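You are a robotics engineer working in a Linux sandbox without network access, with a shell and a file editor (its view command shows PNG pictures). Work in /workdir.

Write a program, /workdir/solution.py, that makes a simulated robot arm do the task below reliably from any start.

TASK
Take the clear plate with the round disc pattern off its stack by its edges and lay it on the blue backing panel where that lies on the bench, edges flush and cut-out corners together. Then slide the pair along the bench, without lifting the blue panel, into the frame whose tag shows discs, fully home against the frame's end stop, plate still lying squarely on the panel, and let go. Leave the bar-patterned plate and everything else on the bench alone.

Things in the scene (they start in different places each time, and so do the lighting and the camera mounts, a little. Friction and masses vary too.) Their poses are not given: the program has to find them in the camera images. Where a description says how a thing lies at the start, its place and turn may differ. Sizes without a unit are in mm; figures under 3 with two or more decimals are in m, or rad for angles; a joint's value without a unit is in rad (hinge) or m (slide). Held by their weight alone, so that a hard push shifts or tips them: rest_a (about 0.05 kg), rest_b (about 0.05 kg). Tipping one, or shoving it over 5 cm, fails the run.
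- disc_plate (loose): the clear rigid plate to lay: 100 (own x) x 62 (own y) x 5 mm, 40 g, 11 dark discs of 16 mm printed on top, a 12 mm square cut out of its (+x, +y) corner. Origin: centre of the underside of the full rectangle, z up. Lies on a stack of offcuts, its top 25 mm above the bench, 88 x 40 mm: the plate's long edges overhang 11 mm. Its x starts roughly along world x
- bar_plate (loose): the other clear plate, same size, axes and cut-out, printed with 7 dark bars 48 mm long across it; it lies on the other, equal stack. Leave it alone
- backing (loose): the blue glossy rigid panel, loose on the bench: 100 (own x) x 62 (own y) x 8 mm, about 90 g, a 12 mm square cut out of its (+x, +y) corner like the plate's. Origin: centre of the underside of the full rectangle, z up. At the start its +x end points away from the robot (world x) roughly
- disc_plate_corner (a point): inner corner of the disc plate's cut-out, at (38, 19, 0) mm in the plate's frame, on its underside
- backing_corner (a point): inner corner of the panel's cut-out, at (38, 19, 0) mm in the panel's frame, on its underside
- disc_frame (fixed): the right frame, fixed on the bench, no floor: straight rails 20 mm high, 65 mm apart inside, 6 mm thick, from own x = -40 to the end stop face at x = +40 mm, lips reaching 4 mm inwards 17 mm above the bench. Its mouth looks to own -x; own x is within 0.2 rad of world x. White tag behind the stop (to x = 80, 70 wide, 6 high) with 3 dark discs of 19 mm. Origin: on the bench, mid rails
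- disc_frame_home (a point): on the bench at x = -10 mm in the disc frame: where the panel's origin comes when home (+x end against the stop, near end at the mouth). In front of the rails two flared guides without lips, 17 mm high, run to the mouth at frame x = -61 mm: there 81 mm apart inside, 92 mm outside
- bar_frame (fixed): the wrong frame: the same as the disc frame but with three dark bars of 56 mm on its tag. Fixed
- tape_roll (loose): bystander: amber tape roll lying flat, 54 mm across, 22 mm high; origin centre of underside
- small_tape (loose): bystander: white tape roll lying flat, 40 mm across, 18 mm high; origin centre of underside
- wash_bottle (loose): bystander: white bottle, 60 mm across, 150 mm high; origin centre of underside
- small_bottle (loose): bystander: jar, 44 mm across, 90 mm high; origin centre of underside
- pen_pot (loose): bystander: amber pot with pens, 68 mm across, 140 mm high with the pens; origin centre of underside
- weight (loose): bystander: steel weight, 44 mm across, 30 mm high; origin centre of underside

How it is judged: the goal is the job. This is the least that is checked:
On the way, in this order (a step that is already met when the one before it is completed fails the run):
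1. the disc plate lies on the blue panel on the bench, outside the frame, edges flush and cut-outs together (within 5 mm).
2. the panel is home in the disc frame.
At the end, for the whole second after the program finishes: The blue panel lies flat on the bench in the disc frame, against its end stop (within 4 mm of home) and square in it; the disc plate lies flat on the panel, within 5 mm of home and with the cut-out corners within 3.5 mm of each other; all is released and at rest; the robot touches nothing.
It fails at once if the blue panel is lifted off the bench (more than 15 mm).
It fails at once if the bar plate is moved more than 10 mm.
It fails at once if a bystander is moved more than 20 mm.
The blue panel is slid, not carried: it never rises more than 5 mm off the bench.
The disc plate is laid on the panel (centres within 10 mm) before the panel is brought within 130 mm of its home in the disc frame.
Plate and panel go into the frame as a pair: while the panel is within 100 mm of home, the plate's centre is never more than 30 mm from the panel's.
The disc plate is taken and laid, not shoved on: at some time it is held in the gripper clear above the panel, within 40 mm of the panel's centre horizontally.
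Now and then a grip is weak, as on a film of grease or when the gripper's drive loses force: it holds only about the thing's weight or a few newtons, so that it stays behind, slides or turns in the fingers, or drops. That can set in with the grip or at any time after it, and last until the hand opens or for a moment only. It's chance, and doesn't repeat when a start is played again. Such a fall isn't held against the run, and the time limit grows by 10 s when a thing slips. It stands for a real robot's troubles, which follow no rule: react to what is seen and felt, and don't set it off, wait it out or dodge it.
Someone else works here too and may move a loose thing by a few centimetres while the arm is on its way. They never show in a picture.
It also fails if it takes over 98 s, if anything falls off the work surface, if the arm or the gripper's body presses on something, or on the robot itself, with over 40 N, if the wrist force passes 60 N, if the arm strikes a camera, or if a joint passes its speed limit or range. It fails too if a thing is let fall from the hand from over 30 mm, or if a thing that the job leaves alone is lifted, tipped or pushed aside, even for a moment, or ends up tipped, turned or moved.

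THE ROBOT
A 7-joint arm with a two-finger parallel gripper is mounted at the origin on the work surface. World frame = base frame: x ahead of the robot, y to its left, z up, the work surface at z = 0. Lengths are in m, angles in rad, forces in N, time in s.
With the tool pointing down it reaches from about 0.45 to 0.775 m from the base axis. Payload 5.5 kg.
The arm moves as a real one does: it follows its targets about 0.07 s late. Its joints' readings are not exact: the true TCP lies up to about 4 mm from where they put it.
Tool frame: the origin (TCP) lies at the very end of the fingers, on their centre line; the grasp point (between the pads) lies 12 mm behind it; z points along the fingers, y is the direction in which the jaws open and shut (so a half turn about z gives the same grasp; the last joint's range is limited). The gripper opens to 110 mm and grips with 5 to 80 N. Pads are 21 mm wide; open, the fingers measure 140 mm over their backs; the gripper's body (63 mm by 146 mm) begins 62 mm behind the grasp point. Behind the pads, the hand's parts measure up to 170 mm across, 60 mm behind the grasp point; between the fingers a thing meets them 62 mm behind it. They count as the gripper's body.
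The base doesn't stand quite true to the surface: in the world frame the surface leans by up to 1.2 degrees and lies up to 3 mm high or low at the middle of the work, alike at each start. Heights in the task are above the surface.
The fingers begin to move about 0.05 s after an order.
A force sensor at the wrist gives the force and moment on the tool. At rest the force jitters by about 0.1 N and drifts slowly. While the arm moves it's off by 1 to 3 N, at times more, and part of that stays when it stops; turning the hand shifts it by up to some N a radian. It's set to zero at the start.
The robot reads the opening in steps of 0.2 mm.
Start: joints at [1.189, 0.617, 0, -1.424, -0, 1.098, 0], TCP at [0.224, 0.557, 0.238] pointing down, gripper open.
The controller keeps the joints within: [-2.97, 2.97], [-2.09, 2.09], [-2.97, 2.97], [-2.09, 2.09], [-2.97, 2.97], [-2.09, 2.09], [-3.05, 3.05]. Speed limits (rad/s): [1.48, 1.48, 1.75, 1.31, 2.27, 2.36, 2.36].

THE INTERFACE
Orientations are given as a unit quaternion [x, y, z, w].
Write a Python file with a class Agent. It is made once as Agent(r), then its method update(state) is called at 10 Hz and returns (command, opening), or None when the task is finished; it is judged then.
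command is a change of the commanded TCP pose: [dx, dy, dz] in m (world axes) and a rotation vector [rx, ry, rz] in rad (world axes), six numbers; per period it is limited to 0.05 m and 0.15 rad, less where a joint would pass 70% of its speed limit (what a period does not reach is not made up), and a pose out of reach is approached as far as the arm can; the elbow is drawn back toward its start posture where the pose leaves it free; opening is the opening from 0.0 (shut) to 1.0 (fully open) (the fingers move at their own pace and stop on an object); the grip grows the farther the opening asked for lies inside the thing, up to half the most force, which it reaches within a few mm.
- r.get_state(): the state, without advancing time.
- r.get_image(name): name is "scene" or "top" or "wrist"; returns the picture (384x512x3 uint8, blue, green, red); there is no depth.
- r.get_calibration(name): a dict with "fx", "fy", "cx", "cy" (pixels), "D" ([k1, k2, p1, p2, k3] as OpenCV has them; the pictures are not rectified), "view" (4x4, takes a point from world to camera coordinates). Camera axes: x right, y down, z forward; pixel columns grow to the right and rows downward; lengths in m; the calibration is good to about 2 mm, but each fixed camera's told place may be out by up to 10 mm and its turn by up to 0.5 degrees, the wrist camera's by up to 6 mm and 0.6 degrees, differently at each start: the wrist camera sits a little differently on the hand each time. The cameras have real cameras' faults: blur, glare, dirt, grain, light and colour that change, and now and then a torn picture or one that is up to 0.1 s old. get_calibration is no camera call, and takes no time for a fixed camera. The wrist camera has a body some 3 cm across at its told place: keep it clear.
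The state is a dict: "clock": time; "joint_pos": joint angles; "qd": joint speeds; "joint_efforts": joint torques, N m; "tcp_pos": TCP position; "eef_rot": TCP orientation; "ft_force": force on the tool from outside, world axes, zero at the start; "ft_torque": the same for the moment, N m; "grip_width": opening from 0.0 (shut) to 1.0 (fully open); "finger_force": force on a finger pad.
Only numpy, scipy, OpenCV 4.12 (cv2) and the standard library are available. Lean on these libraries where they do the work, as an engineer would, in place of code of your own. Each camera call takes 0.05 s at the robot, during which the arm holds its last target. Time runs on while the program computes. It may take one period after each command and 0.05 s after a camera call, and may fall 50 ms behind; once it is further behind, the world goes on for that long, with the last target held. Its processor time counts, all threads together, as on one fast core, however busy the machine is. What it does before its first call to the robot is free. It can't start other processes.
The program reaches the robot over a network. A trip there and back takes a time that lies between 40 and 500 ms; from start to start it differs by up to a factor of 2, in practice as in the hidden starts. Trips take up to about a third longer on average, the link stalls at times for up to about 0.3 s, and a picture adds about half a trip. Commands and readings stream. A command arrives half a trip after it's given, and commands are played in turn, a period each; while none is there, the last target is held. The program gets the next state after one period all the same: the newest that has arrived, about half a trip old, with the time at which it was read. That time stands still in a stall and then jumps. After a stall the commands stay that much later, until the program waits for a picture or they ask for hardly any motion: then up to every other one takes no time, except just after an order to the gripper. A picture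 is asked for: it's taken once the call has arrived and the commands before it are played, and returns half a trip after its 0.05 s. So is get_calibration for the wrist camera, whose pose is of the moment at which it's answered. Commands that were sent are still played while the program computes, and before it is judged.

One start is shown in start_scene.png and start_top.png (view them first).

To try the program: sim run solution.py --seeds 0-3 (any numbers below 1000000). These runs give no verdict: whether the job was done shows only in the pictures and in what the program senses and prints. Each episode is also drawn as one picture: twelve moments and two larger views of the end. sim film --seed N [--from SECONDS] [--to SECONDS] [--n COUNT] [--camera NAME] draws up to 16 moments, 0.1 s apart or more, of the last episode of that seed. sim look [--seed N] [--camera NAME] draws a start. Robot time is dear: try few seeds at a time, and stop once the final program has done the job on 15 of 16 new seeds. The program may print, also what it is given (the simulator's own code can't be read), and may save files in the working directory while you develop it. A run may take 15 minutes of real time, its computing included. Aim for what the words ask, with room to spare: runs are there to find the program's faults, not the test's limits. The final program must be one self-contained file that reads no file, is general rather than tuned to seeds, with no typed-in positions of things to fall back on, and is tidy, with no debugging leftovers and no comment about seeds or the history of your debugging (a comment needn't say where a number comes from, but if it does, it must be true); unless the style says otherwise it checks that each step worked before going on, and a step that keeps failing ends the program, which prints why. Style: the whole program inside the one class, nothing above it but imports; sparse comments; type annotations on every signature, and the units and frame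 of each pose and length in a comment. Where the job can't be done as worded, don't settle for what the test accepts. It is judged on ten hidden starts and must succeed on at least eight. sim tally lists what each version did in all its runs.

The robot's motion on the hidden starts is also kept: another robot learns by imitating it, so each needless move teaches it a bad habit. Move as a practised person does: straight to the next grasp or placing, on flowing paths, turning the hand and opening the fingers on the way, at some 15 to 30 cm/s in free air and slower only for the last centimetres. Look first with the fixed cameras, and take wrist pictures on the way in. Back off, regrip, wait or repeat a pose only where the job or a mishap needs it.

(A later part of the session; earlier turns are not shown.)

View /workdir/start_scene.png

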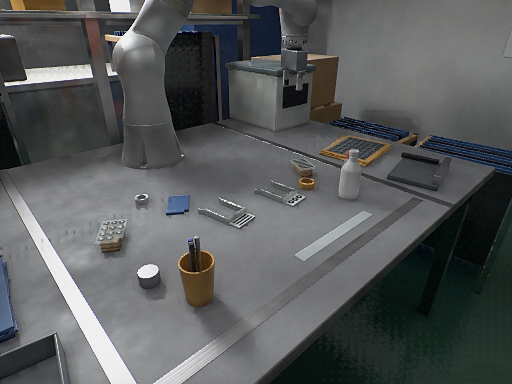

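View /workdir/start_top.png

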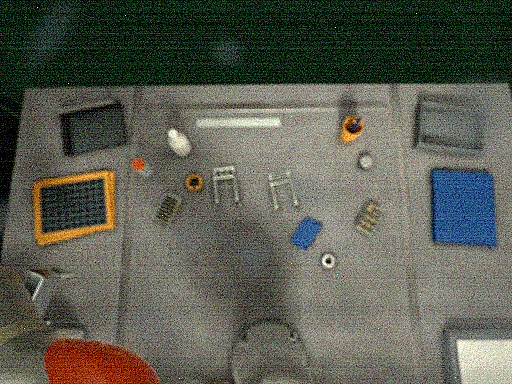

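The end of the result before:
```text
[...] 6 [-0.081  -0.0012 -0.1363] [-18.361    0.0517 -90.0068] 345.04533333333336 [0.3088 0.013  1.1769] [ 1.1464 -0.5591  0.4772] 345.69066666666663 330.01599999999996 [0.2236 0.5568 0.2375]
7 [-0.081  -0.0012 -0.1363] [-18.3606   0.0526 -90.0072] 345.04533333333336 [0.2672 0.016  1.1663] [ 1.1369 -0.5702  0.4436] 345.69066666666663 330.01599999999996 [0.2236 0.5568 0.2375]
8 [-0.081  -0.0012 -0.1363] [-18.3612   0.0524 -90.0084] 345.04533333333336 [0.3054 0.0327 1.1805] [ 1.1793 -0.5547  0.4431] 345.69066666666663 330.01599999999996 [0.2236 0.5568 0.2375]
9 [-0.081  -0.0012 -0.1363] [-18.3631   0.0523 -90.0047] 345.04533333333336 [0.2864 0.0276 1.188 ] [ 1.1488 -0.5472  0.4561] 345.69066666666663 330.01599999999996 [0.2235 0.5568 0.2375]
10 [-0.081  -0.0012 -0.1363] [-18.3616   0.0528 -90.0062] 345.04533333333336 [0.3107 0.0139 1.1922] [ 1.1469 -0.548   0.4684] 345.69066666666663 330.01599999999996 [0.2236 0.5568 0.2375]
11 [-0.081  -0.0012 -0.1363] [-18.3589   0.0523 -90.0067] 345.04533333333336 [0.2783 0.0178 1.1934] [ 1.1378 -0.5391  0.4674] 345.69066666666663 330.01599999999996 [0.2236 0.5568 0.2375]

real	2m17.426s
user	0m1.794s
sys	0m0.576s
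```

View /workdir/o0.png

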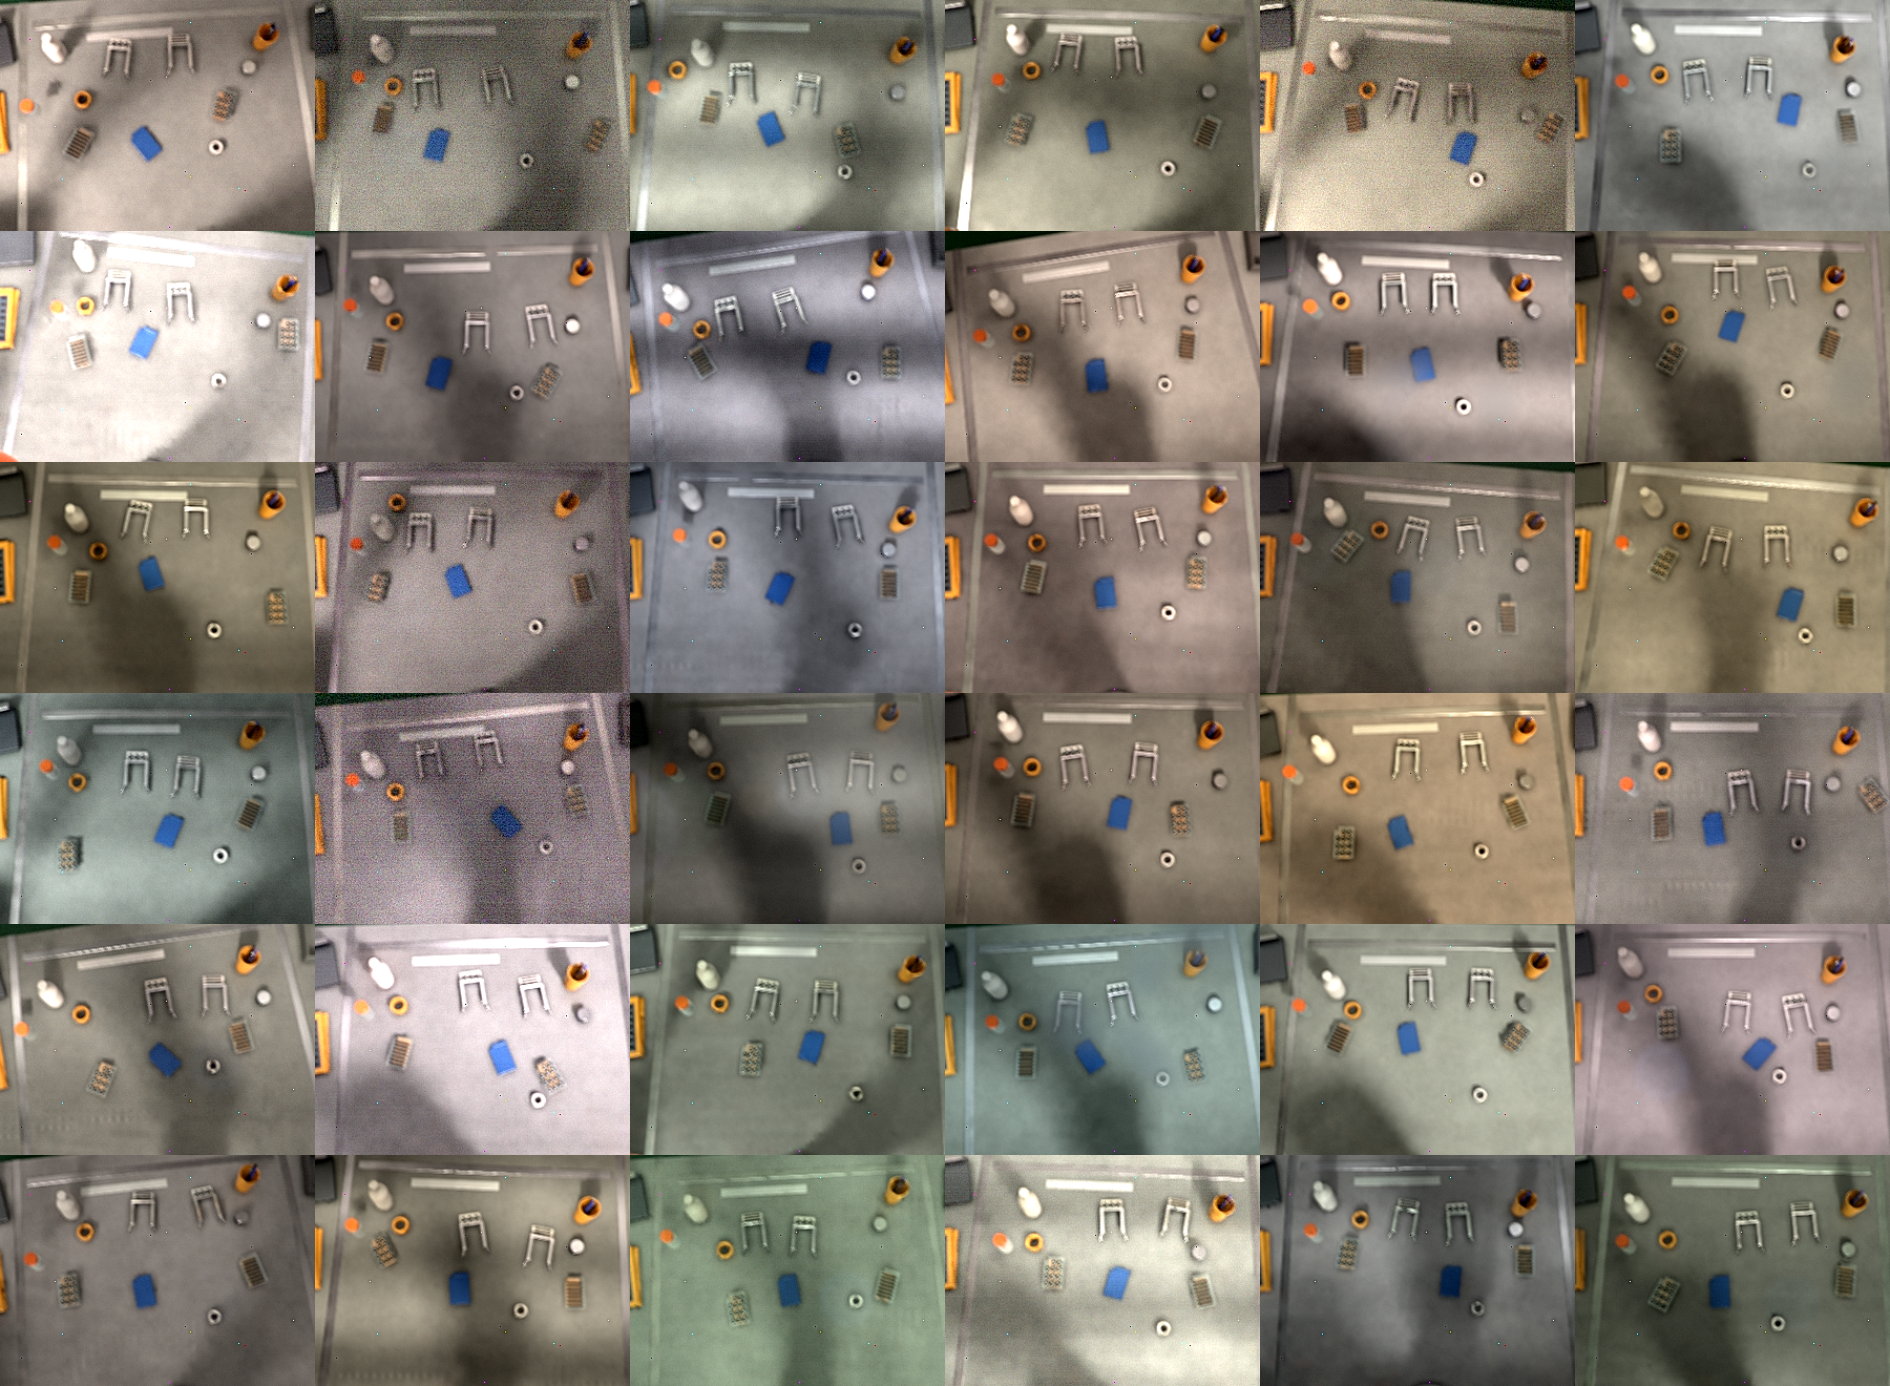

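```bash
cd /workdir; cat > probe2.py <<'E'
import numpy as np, cv2, pickle, time
from scipy.spatial.transform import Rotation as R
class Agent:
    def __init__(s,r):
        s.r=r; s.st=r.get_state(); s.p=s.st['tcp_pos'].copy(); s.R=R.from_quat(s.st['eef_rot']); s.o=1.; s.log=[]; s.pics=[]; s.g=s.run()
    def update(s,st):
        s.st=st; s.log.append((st,s.p.copy(),s.o))
        c=next(s.g,None)
        if c is None: pickle.dump((s.log,s.pics),open('/workdir/data/probe2.pkl','wb'))
        return c
    def step(s,p,Rr):
        c=np.r_[p-s.p,(Rr*s.R.inv()).as_rotvec()]; s.p=p; s.R=Rr; return c,s.o
    def move(s,p,yaw,v=.2):
        p=np.array(p,float);p0=s.p.copy();R0=s.R;R1=R.from_euler('z',yaw)*R.from_quat([0,1,0,0]);w=(R1*R0.inv()).as_rotvec()
        n=int(max(np.linalg.norm(p-p0)/v,np.linalg.norm(w)/.6)*15)+3
        for i in range(1,n+1):
            u=i/n;u=u*u*(3-2*u); yield s.step(p0+u*(p-p0),R.from_rotvec(u*w)*R0)
    def wait(s,n):
        for i in range(n): yield s.step(s.p,s.R)
    def pic(s,tag):
        yield from s.wait(2)
        im=s.r.get_image('wrist');st=s.r.get_state();c=s.r.get_calibration('wrist');s.pics.append((tag,im,c,st))
        print(tag,(st['tcp_pos']-s.p)*1000,st['grip_width'],st['finger_force'],st['ft_force'])
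    def touch(s,x,y):
        yield from s.move([x,y,.03],0)
        yield from s.move([x,y,.010],0)
        yield from s.wait(3); f0=s.st['ft_force'][2]
        while s.st['ft_force'][2]-f0<5 and s.p[2]>-.012: yield s.step(s.p-[0,0,.0005],s.R)
        yield from s.wait(4)
        print('touch',s.p,s.st['tcp_pos'],s.st['ft_force'][2]-f0)
        yield from s.move([x,y,.05],0)
    def run(s):
        yield from s.pic('start')
        yield from s.move([.52,.25,.22],0); 
        yield from s.move([.522,-.21,.14],-.05); yield from s.pic('plate140')
        yield from s.move([.522,-.21,.07],-.05); yield from s.pic('plate70')
        s.o=.8
        yield from s.move([.522,-.21,.04],-.05); yield from s.pic('plate40')
        s.o=62/110
        yield from s.move([.434,.026,.06],-.24); yield from s.pic('panel60')
        yield from s.move([.434,.026,.025],-.24); yield from s.pic('panel25')
        s.o=.25
        yield from s.move([.58,.155,.06],-.17); yield from s.pic('fr60')
        yield from s.move([.58,.155,.012],-.17); yield from s.pic('fr12')
        yield from s.move([.63,.15,.012],-.17); yield from s.pic('fr12b')
        yield from s.touch(.58,.155)
        yield from s.touch(.45,.15)
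        yield from s.touch(.60,-.08)
        yield from s.touch(.45,-.10)
E
sim run probe2.py --seeds 7; python3 - <<'E'
import pickle,numpy as np,cv2
np.set_printoptions(precision=2,suppress=True,linewidth=200)
log,pics=pickle.load(open('/workdir/data/probe2.pkl','rb'))
im=[p[1] for p in pics]
cv2.imwrite('/workdir/o0.png',np.vstack([np.hstack(im[i:i+3]) for i in (0,3,6)]))
for st,p,o in log[:45]+log[-75:]: print(f"{st['clock']:.2f}",p*1000,(st['tcp_pos']-p)*1000,st['ft_force'],round(st['grip_width']*110,1))
E
```

View /workdir/o0.png

```text
seed 7: stopped at 27.28 s: the force at the wrist passed 60 N (27.28 s)
  peaks (forces smoothed over 0.04 s; joint_speed as a share of its limit): {'wrist_N': 61.0, 'joint_speed': 0.39}
  printed:
    start [ 1.19037179e-02 -5.35835110e-06  5.40171807e-03] 0.9999457013574662 0.0 [ 0.05814194  0.02317278 -0.2127758 ]
    plate140 [ 0.00442418 -0.00548258  0.00868439] 0.9999457013574662 0.0 [-0.59686966 -3.6583799   0.08320583]
    plate70 [-3.60967018e-05  9.03183456e-03  1.73000900e-03] 0.9999457013574662 0.0 [-0.5696251  -3.45136267  0.09158647]
    plate40 [-0.00123057  0.01285298 -0.00364272] 0.8006877828054298 0.0 [-4.93236159e-01 -3.43319669e+00  2.96581022e-03]
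    panel60 [-0.0065451   0.01295865  0.00583658] 0.5630407239819004 0.0 [-0.79299176 -4.07512233 -0.13368285]
    panel25 [-0.01136612 -0.02061821  0.00378057] 0.5630407239819004 0.0 [-1.03434251 -4.02714161 -0.07126353]
    fr60 [-0.00356331  0.00940416  0.00860676] 0.25044343891402715 0.0 [-6.83867250e-01 -3.78372620e+00 -2.04287234e-03]
    fr12 [-0.00321238 -0.01254218 -0.00437479] 0.25044343891402715 0.0 [-0.78471069 -3.64867966 -0.15105312]
    fr12b [ 0.02517445 -0.03367858  0.01097367] 0.25044343891402715 0.0 [-0.79639986 -3.80078125  0.02348184]
    touch [5.80e-01 1.55e-01 5.00e-04] [0.58007013 0.15504613 0.00172754] 54.04938822247106
seed 7 drawn, picture: /workdir/pics/film_14_7.png
1 run
Traceback (most recent call last):
  File "<stdin>", line 3, in <module>
FileNotFoundError: [Errno 2] No such file or directory: '/workdir/data/probe2.pkl'
```

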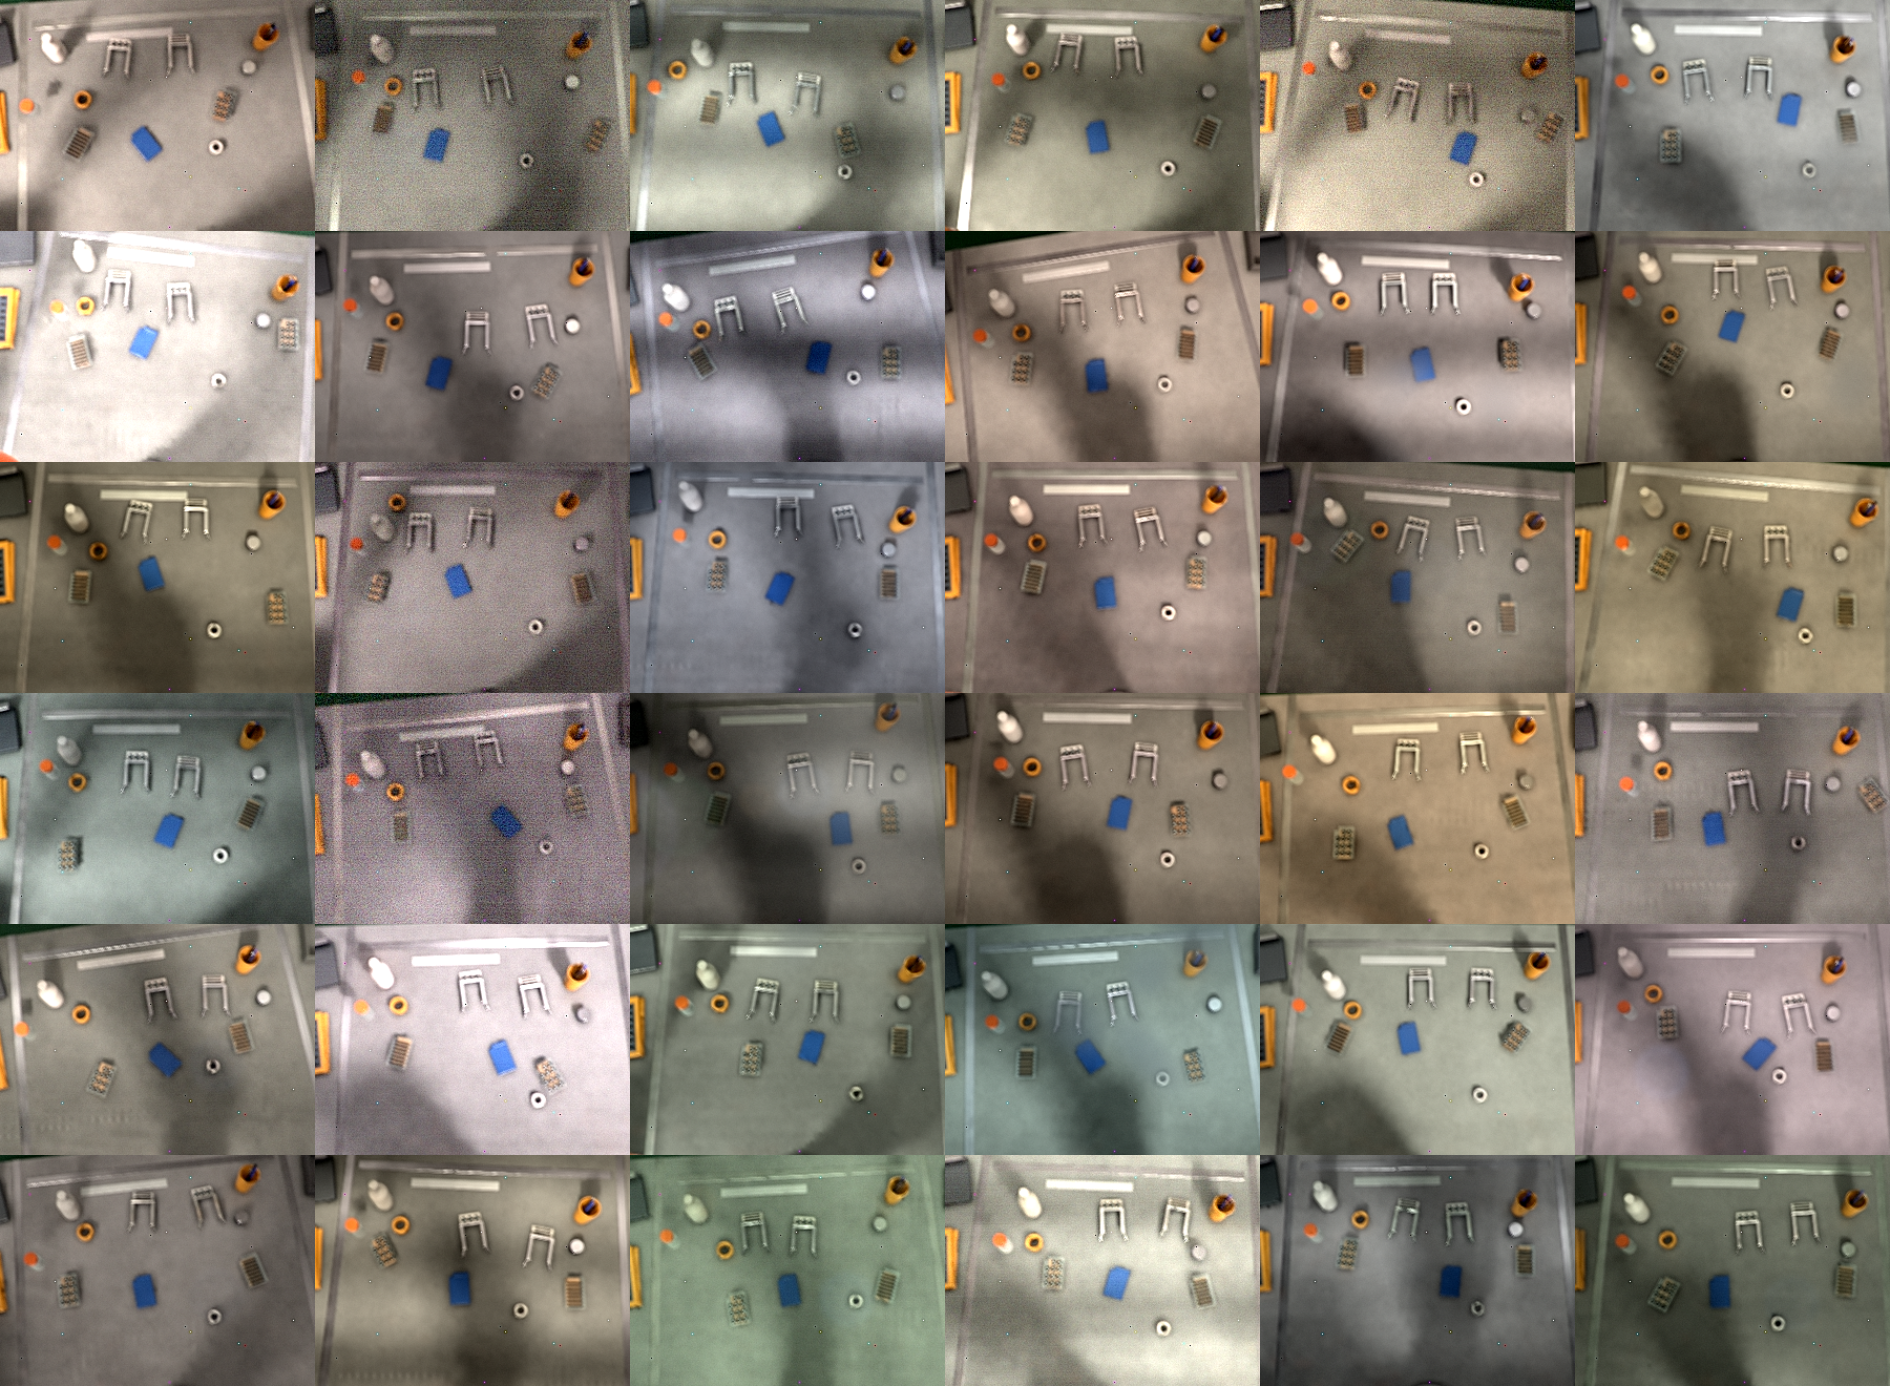

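```bash
cd /workdir; python3 - <<'E'
t=open('probe2.py').read()
t=t.replace("""        yield from s.move([x,y,.010],0)
""","""        yield from s.move([x,y,.006],0)
""").replace("f0<5 and s.p[2]>-.012: yield s.step(s.p-[0,0,.0005],s.R)","f0<2 and s.p[2]>-.012: yield s.step(np.r_[s.p[:2],max(s.p[2]-.00025,s.st['tcp_pos'][2]-.0006)],s.R)")
t=t.replace("        yield from s.move([x,y,.05],0)","        pickle.dump((s.log,s.pics),open('/workdir/data/probe2.pkl','wb'))\n        yield from s.move([x,y,.04],0)")
open('probe2.py','w').write(t)
E
sim run probe2.py --seeds 7; python3 - <<'E'
import pickle,numpy as np,cv2
np.set_printoptions(precision=2,suppress=True,linewidth=200)
log,pics=pickle.load(open('/workdir/data/probe2.pkl','rb'))
im=[p[1] for p in pics]
cv2.imwrite('/workdir/o0.png',np.vstack([np.hstack(im[i:i+3]) for i in (0,3,6)]))
for st,p,o in log[:45]+log[-50:]: print(f"{st['clock']:.2f}",p*1000,(st['tcp_pos']-p)*1000,st['ft_force'],round(st['grip_width']*110,1))
print([ (round(st['clock'],2),round(o*110),round(st['grip_width']*110,1)) for st,p,o in log if abs(o-st['grip_width'])>.005])
E
```

View /workdir/o0.png

```text
seed 7: ran (45.45 s)
  peaks (forces smoothed over 0.04 s; joint_speed as a share of its limit): {'wrist_N': 30.05, 'joint_speed': 0.39}
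  printed:
    start [ 1.19037179e-02 -5.35835110e-06  5.40171807e-03] 0.9999457013574662 0.0 [ 0.05814194  0.02317278 -0.2127758 ]
    plate140 [ 0.00442418 -0.00548258  0.00868439] 0.9999457013574662 0.0 [-0.59686966 -3.6583799   0.08320583]
    plate70 [-3.60967018e-05  9.03183456e-03  1.73000900e-03] 0.9999457013574662 0.0 [-0.5696251  -3.45136267  0.09158647]
    plate40 [-0.00123057  0.01285298 -0.00364272] 0.8006877828054298 0.0 [-4.93236159e-01 -3.43319669e+00  2.96581022e-03]
    panel60 [-0.0065451   0.01295865  0.00583658] 0.5630407239819004 0.0 [-0.79299176 -4.07512233 -0.13368285]
    panel25 [-0.01136612 -0.02061821  0.00378057] 0.5630407239819004 0.0 [-1.03434251 -4.02714161 -0.07126353]
    fr60 [-0.00356331  0.00940416  0.00860676] 0.25044343891402715 0.0 [-6.83867250e-01 -3.78372620e+00 -2.04287234e-03]
    fr12 [-0.00321238 -0.01254218 -0.00437479] 0.25044343891402715 0.0 [-0.78471069 -3.64867966 -0.15105312]
    fr12b [ 0.02517445 -0.03367858  0.01097367] 0.25044343891402715 0.0 [-0.79639986 -3.80078125  0.02348184]
    touch [0.58       0.155      0.00154866] [0.58003393 0.15501141 0.00194866] 17.26794333715867
    touch [0.45       0.15       0.00151041] [0.4500288  0.15003044 0.00189904] 27.50818976347653
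    touch [ 0.6        -0.08       -0.00081391] [ 6.00020067e-01 -8.00186631e-02 -3.68593030e-04] 19.288034574672395
    touch [ 0.45       -0.1        -0.00093754] [ 0.45001877 -0.09999034 -0.00055024] 29.054720335044
seed 7 drawn, picture: /workdir/pics/film_15_7.png
1 run
0.00 [223.56 556.81 237.5 ] [0. 0. 0.] [0. 0. 0.] 110.0
0.03 [223.56 556.81 237.5 ] [-0.02  0.02  0.02] [ 0.04 -0.06 -0.11] 110.0
0.15 [223.56 556.81 237.5 ] [0.   0.01 0.02] [-0.06 -0.05 -0.15] 110.0
0.59 [224.27 556.08 237.46] [-0.72  0.75  0.06] [0.02 0.04 0.02] 110.0
0.68 [226.35 553.92 237.33] [-2.6   2.7   0.16] [-0.65  0.28 -0.13] 110.0
0.78 [229.72 550.44 237.14] [-5.01  5.18  0.29] [-0.64  0.34 -0.22] 110.0
0.88 [234.29 545.71 236.87] [-7.3   7.52  0.42] [-0.28  0.41 -0.15] 110.0
0.97 [239.98 539.82 236.53] [-9.75 10.02  0.54] [-0.46 -0.13  0.07] 110.0
1.09 [246.71 532.86 236.13] [-10.86  11.25   0.64] [-0.26  0.31 -0.23] 110.0
1.18 [254.39 524.91 235.68] [-13.12  13.58   0.77] [-0.1  -0.21 -0.06] 110.0
1.27 [262.94 516.05 235.17] [-15.38  15.94   0.91] [0.22 0.33 0.11] 110.0
1.27 [272.28 506.39 234.62] [-24.72  25.61   1.46] [0.22 0.33 0.11] 110.0
1.48 [282.33 495.99 234.03] [-19.79  20.68   1.25] [ 2.87 -2.33  0.02] 110.0
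1.58 [293.   484.95 233.4 ] [-25.96  26.84   1.52] [-0.9  -0.34  0.59] 110.0
1.68 [304.21 473.35 232.74] [-27.54  28.55   1.62] [ 0.08 -1.02  0.08] 110.0
1.78 [315.87 461.27 232.05] [-28.82  29.92   1.72] [ 0.27 -2.16  0.33] 110.0
1.88 [327.91 448.82 231.34] [-29.94  31.08   1.78] [ 0.2  -0.58 -0.79] 110.0
1.99 [340.24 436.06 230.61] [-29.86  31.03   1.79] [ 1.43 -0.59 -0.75] 110.0
2.09 [352.77 423.08 229.87] [-30.55  31.73   1.82] [ 0.29 -1.57  0.38] 110.0
2.18 [365.43 409.98 229.12] [-32.05  33.29   1.91] [ 0.09 -1.75 -1.05] 110.0
2.29 [378.13 396.83 228.37] [-31.28  32.51   1.86] [ 0.24 -0.68 -0.11] 110.0
2.38 [390.79 383.73 227.63] [-32.34  33.7    1.97] [ 1.04 -0.95 -0.47] 110.0
2.48 [403.33 370.76 226.89] [-32.23  33.5    1.92] [ 1.41 -1.14  0.34] 110.0
2.58 [415.65 358.   226.16] [-31.9   33.13   1.89] [ 0.03 -1.93  0.92] 110.0
2.68 [427.69 345.54 225.45] [-31.33  32.55   1.86] [ 0.67 -1.9   0.47] 110.0
2.79 [439.35 333.47 224.76] [-29.52  30.67   1.76] [ 0.51 -1.82  0.1 ] 110.0
2.88 [450.56 321.87 224.1 ] [-29.57  30.7    1.76] [ 0.18 -2.18 -0.6 ] 110.0
2.98 [461.23 310.83 223.47] [-28.36  29.46   1.69] [-0.37 -2.81  0.85] 110.0
3.08 [471.28 300.43 222.88] [-26.93  27.98   1.6 ] [ 0.97 -2.56 -1.09] 110.0
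3.18 [480.62 290.76 222.32] [-25.32  26.31   1.52] [ 0.56 -3.29  0.04] 110.0
3.28 [489.17 281.91 221.82] [-23.48  24.39   1.4 ] [ 0.65 -3.46  0.26] 110.0
3.39 [496.85 273.96 221.37] [-20.66  21.46   1.24] [-0.9  -2.95  0.33] 110.0
3.48 [503.58 267.   220.97] [-19.89  20.63   1.18] [-0.42 -2.69 -0.58] 110.0
3.58 [509.27 261.11 220.63] [-16.7   17.32   1.  ] [-0.23 -2.27 -0.19] 110.0
3.66 [513.84 256.38 220.36] [-15.71  16.29   0.94] [-0.15 -3.18 -0.48] 110.0
3.79 [517.21 252.89 220.16] [-10.64  11.03   0.63] [-0.45 -3.13  0.13] 110.0
3.88 [519.29 250.74 220.04] [-8.38  8.67  0.5 ] [-0.33 -3.45  0.18] 110.0
3.98 [520. 250. 220.] [-4.67  4.83  0.28] [ 0.28 -3.72 -0.04] 110.0
4.08 [520.   249.06 219.84] [-1.86  2.85  0.28] [-0.45 -3.34 -0.32] 110.0
4.19 [520.02 246.31 219.36] [-0.34  3.99  0.66] [-0.42 -3.83 -0.01] 110.0
4.28 [520.04 241.85 218.58] [-0.03  7.81  1.36] [-0.16 -3.55 -0.11] 110.0
4.38 [520.06 235.78 217.53] [-0.06 12.09  2.1 ] [-0.18 -3.17 -0.07] 110.0
4.48 [520.09 228.2  216.21] [-0.08 16.18  2.8 ] [-0.18 -3.15 -0.43] 110.0
4.58 [520.13 219.22 214.65] [-0.09 19.99  3.46] [-0.59 -2.93 -0.16] 110.0
4.69 [520.18 208.92 212.86] [-0.09 22.93  3.99] [-0.36 -3.65  0.27] 110.0
38.94 [ 450.   -100.      5.75] [-0.02  0.01  0.24] [-0.4  -3.53 -0.1 ] 27.5
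39.04 [ 450.  -100.     5.5] [0.   0.01 0.51] [-0.11 -3.61  0.13] 27.5
39.14 [ 450.   -100.      5.41] [-0.    0.    0.43] [-0.17 -3.32  0.33] 27.5
39.24 [ 450.   -100.      5.24] [0.   0.   0.35] [-0.42 -3.5   0.1 ] 27.5
39.34 [ 450.   -100.      4.99] [-0.01  0.02  0.44] [-0.26 -3.42  0.11] 27.5
39.45 [ 450.   -100.      4.83] [-0.    0.01  0.45] [-0.25 -3.38  0.13] 27.5
39.55 [ 450.   -100.      4.68] [-0.    0.02  0.38] [-0.42 -3.43  0.12] 27.5
39.65 [ 450.   -100.      4.46] [-0.    0.01  0.42] [-0.51 -3.49  0.22] 27.5
39.74 [ 450.   -100.      4.28] [-0.    0.02  0.46] [-0.37 -3.57  0.38] 27.5
39.83 [ 450.   -100.      4.13] [-0.01  0.    0.44] [-0.28 -3.67  0.23] 27.5
39.93 [ 450.   -100.      3.97] [-0.01  0.01  0.38] [-0.35 -3.74  0.13] 27.5
40.05 [ 450.   -100.      3.76] [-0.    0.    0.42] [-0.4  -3.53  0.29] 27.5
40.15 [ 450.   -100.      3.58] [-0.02  0.01  0.44] [-0.51 -3.43  0.16] 27.5
40.25 [ 450.   -100.      3.42] [0.01 0.02 0.4 ] [-0.42 -3.47  0.17] 27.5
40.34 [ 450.   -100.      3.22] [-0.01 -0.    0.42] [-0.25 -3.73  0.2 ] 27.5
40.44 [ 450.   -100.      3.04] [-0.02  0.01  0.43] [-0.45 -3.62 -0.17] 27.5
40.53 [ 450.   -100.      2.87] [-0.01  0.01  0.42] [-0.24 -3.3   0.  ] 27.5
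40.65 [ 450.  -100.     2.7] [0.   0.01 0.4 ] [-0.58 -3.37  0.08] 27.5
40.74 [ 450.  -100.     2.5] [-0.01  0.02  0.44] [-0.53 -3.34  0.23] 27.5
40.83 [ 450.   -100.      2.33] [ 0.   -0.    0.46] [-0.38 -3.61 -0.19] 27.5
40.94 [ 450.   -100.      2.19] [0.   0.   0.39] [-0.47 -3.66 -0.21] 27.5
41.05 [ 450.   -100.      1.98] [-0.   -0.    0.41] [-0.35 -3.55 -0.07] 27.5
41.15 [ 450.   -100.      1.78] [-0.01  0.01  0.45] [-0.35 -3.65  0.21] 27.5
41.25 [ 450.   -100.      1.63] [0.01 0.   0.41] [-0.24 -3.57  0.02] 27.5
41.35 [ 450.   -100.      1.44] [-0.01 -0.    0.4 ] [-0.47 -3.56 -0.05] 27.5
41.44 [ 450.   -100.      1.24] [0.   0.   0.46] [-0.42 -3.72  0.13] 27.5
41.54 [ 450.  -100.     1.1] [-0.    0.    0.42] [-0.61 -3.56  0.01] 27.5
41.64 [ 450.   -100.      0.92] [-0.01 -0.    0.4 ] [-0.53 -3.47 -0.2 ] 27.5
41.75 [ 450.   -100.      0.72] [-0.01  0.01  0.42] [-0.63 -3.43 -0.05] 27.5
41.85 [ 450.   -100.      0.53] [-0.02  0.01  0.43] [-0.64 -3.58 -0.08] 27.5
41.93 [ 450.   -100.      0.37] [-0.    0.    0.44] [-0.29 -3.47 -0.13] 27.5
42.02 [ 450.   -100.      0.21] [-0.01 -0.01  0.43] [-0.54 -3.64 -0.18] 27.5
42.02 [ 450.   -100.      0.03] [-0.01 -0.01  0.6 ] [-0.54 -3.64 -0.18] 27.5
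42.02 [ 450.   -100.      0.03] [-0.01 -0.01  0.6 ] [-0.54 -3.64 -0.18] 27.5
42.33 [ 450.   -100.      0.03] [-0.01  0.01  0.18] [-0.37 -3.58 -0.27] 27.5
42.45 [ 450.   -100.     -0.22] [-0.    0.01  0.26] [-0.71 -3.71 -0.28] 27.5
42.54 [ 450.   -100.     -0.47] [-0.02  0.    0.5 ] [-0.44 -3.7  -0.24] 27.5
42.64 [ 450.   -100.     -0.56] [-0.01 -0.    0.46] [-0.42 -3.49 -0.29] 27.5
42.73 [ 450.  -100.    -0.7] [-0.01 -0.    0.37] [-0.61 -3.51  0.  ] 27.5
42.84 [ 450.   -100.     -0.94] [0.   0.01 0.5 ] [-2.28 -3.57  8.4 ] 27.5
42.94 [ 450.   -100.     -0.94] [ 0.   -0.    0.45] [-3.72 -3.43 15.47] 27.5
43.05 [ 450.   -100.     -0.94] [0.02 0.   0.39] [-6.43 -3.23 29.42] 27.5
43.14 [ 450.   -100.     -0.94] [0.02 0.   0.39] [-6.55 -3.26 29.43] 27.5
43.22 [ 450.   -100.     -0.94] [0.02 0.01 0.39] [-6.6  -2.93 29.08] 27.5
43.34 [ 450.   -100.      2.09] [-0.   -0.   -2.66] [-6.76 -2.86 29.23] 27.5
43.36 [ 450.   -100.      9.68] [  0.02  -0.   -10.23] [-6.55 -2.9  29.03] 27.5
43.36 [ 450.   -100.     19.53] [  0.02  -0.   -20.08] [-6.55 -2.9  29.03] 27.5
43.64 [ 450.   -100.     29.39] [  0.05  -0.01 -27.27] [-0.38 -3.4  -0.55] 27.5
43.75 [ 450.   -100.     36.97] [ -0.16   0.03 -32.02] [-0.27 -3.09 -0.81] 27.5
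43.83 [ 450. -100.   40.] [ -0.14   0.03 -29.18] [-0.09 -3.43 -0.37] 27.5
[(9.81, 88, 110.0), (9.91, 88, 100.9), (10.02, 88, 89.3), (10.82, 62, 88.1), (10.94, 62, 76.4), (11.03, 62, 64.1), (14.64, 28, 61.9), (14.75, 28, 55.1), (14.85, 28, 31.8)]
```

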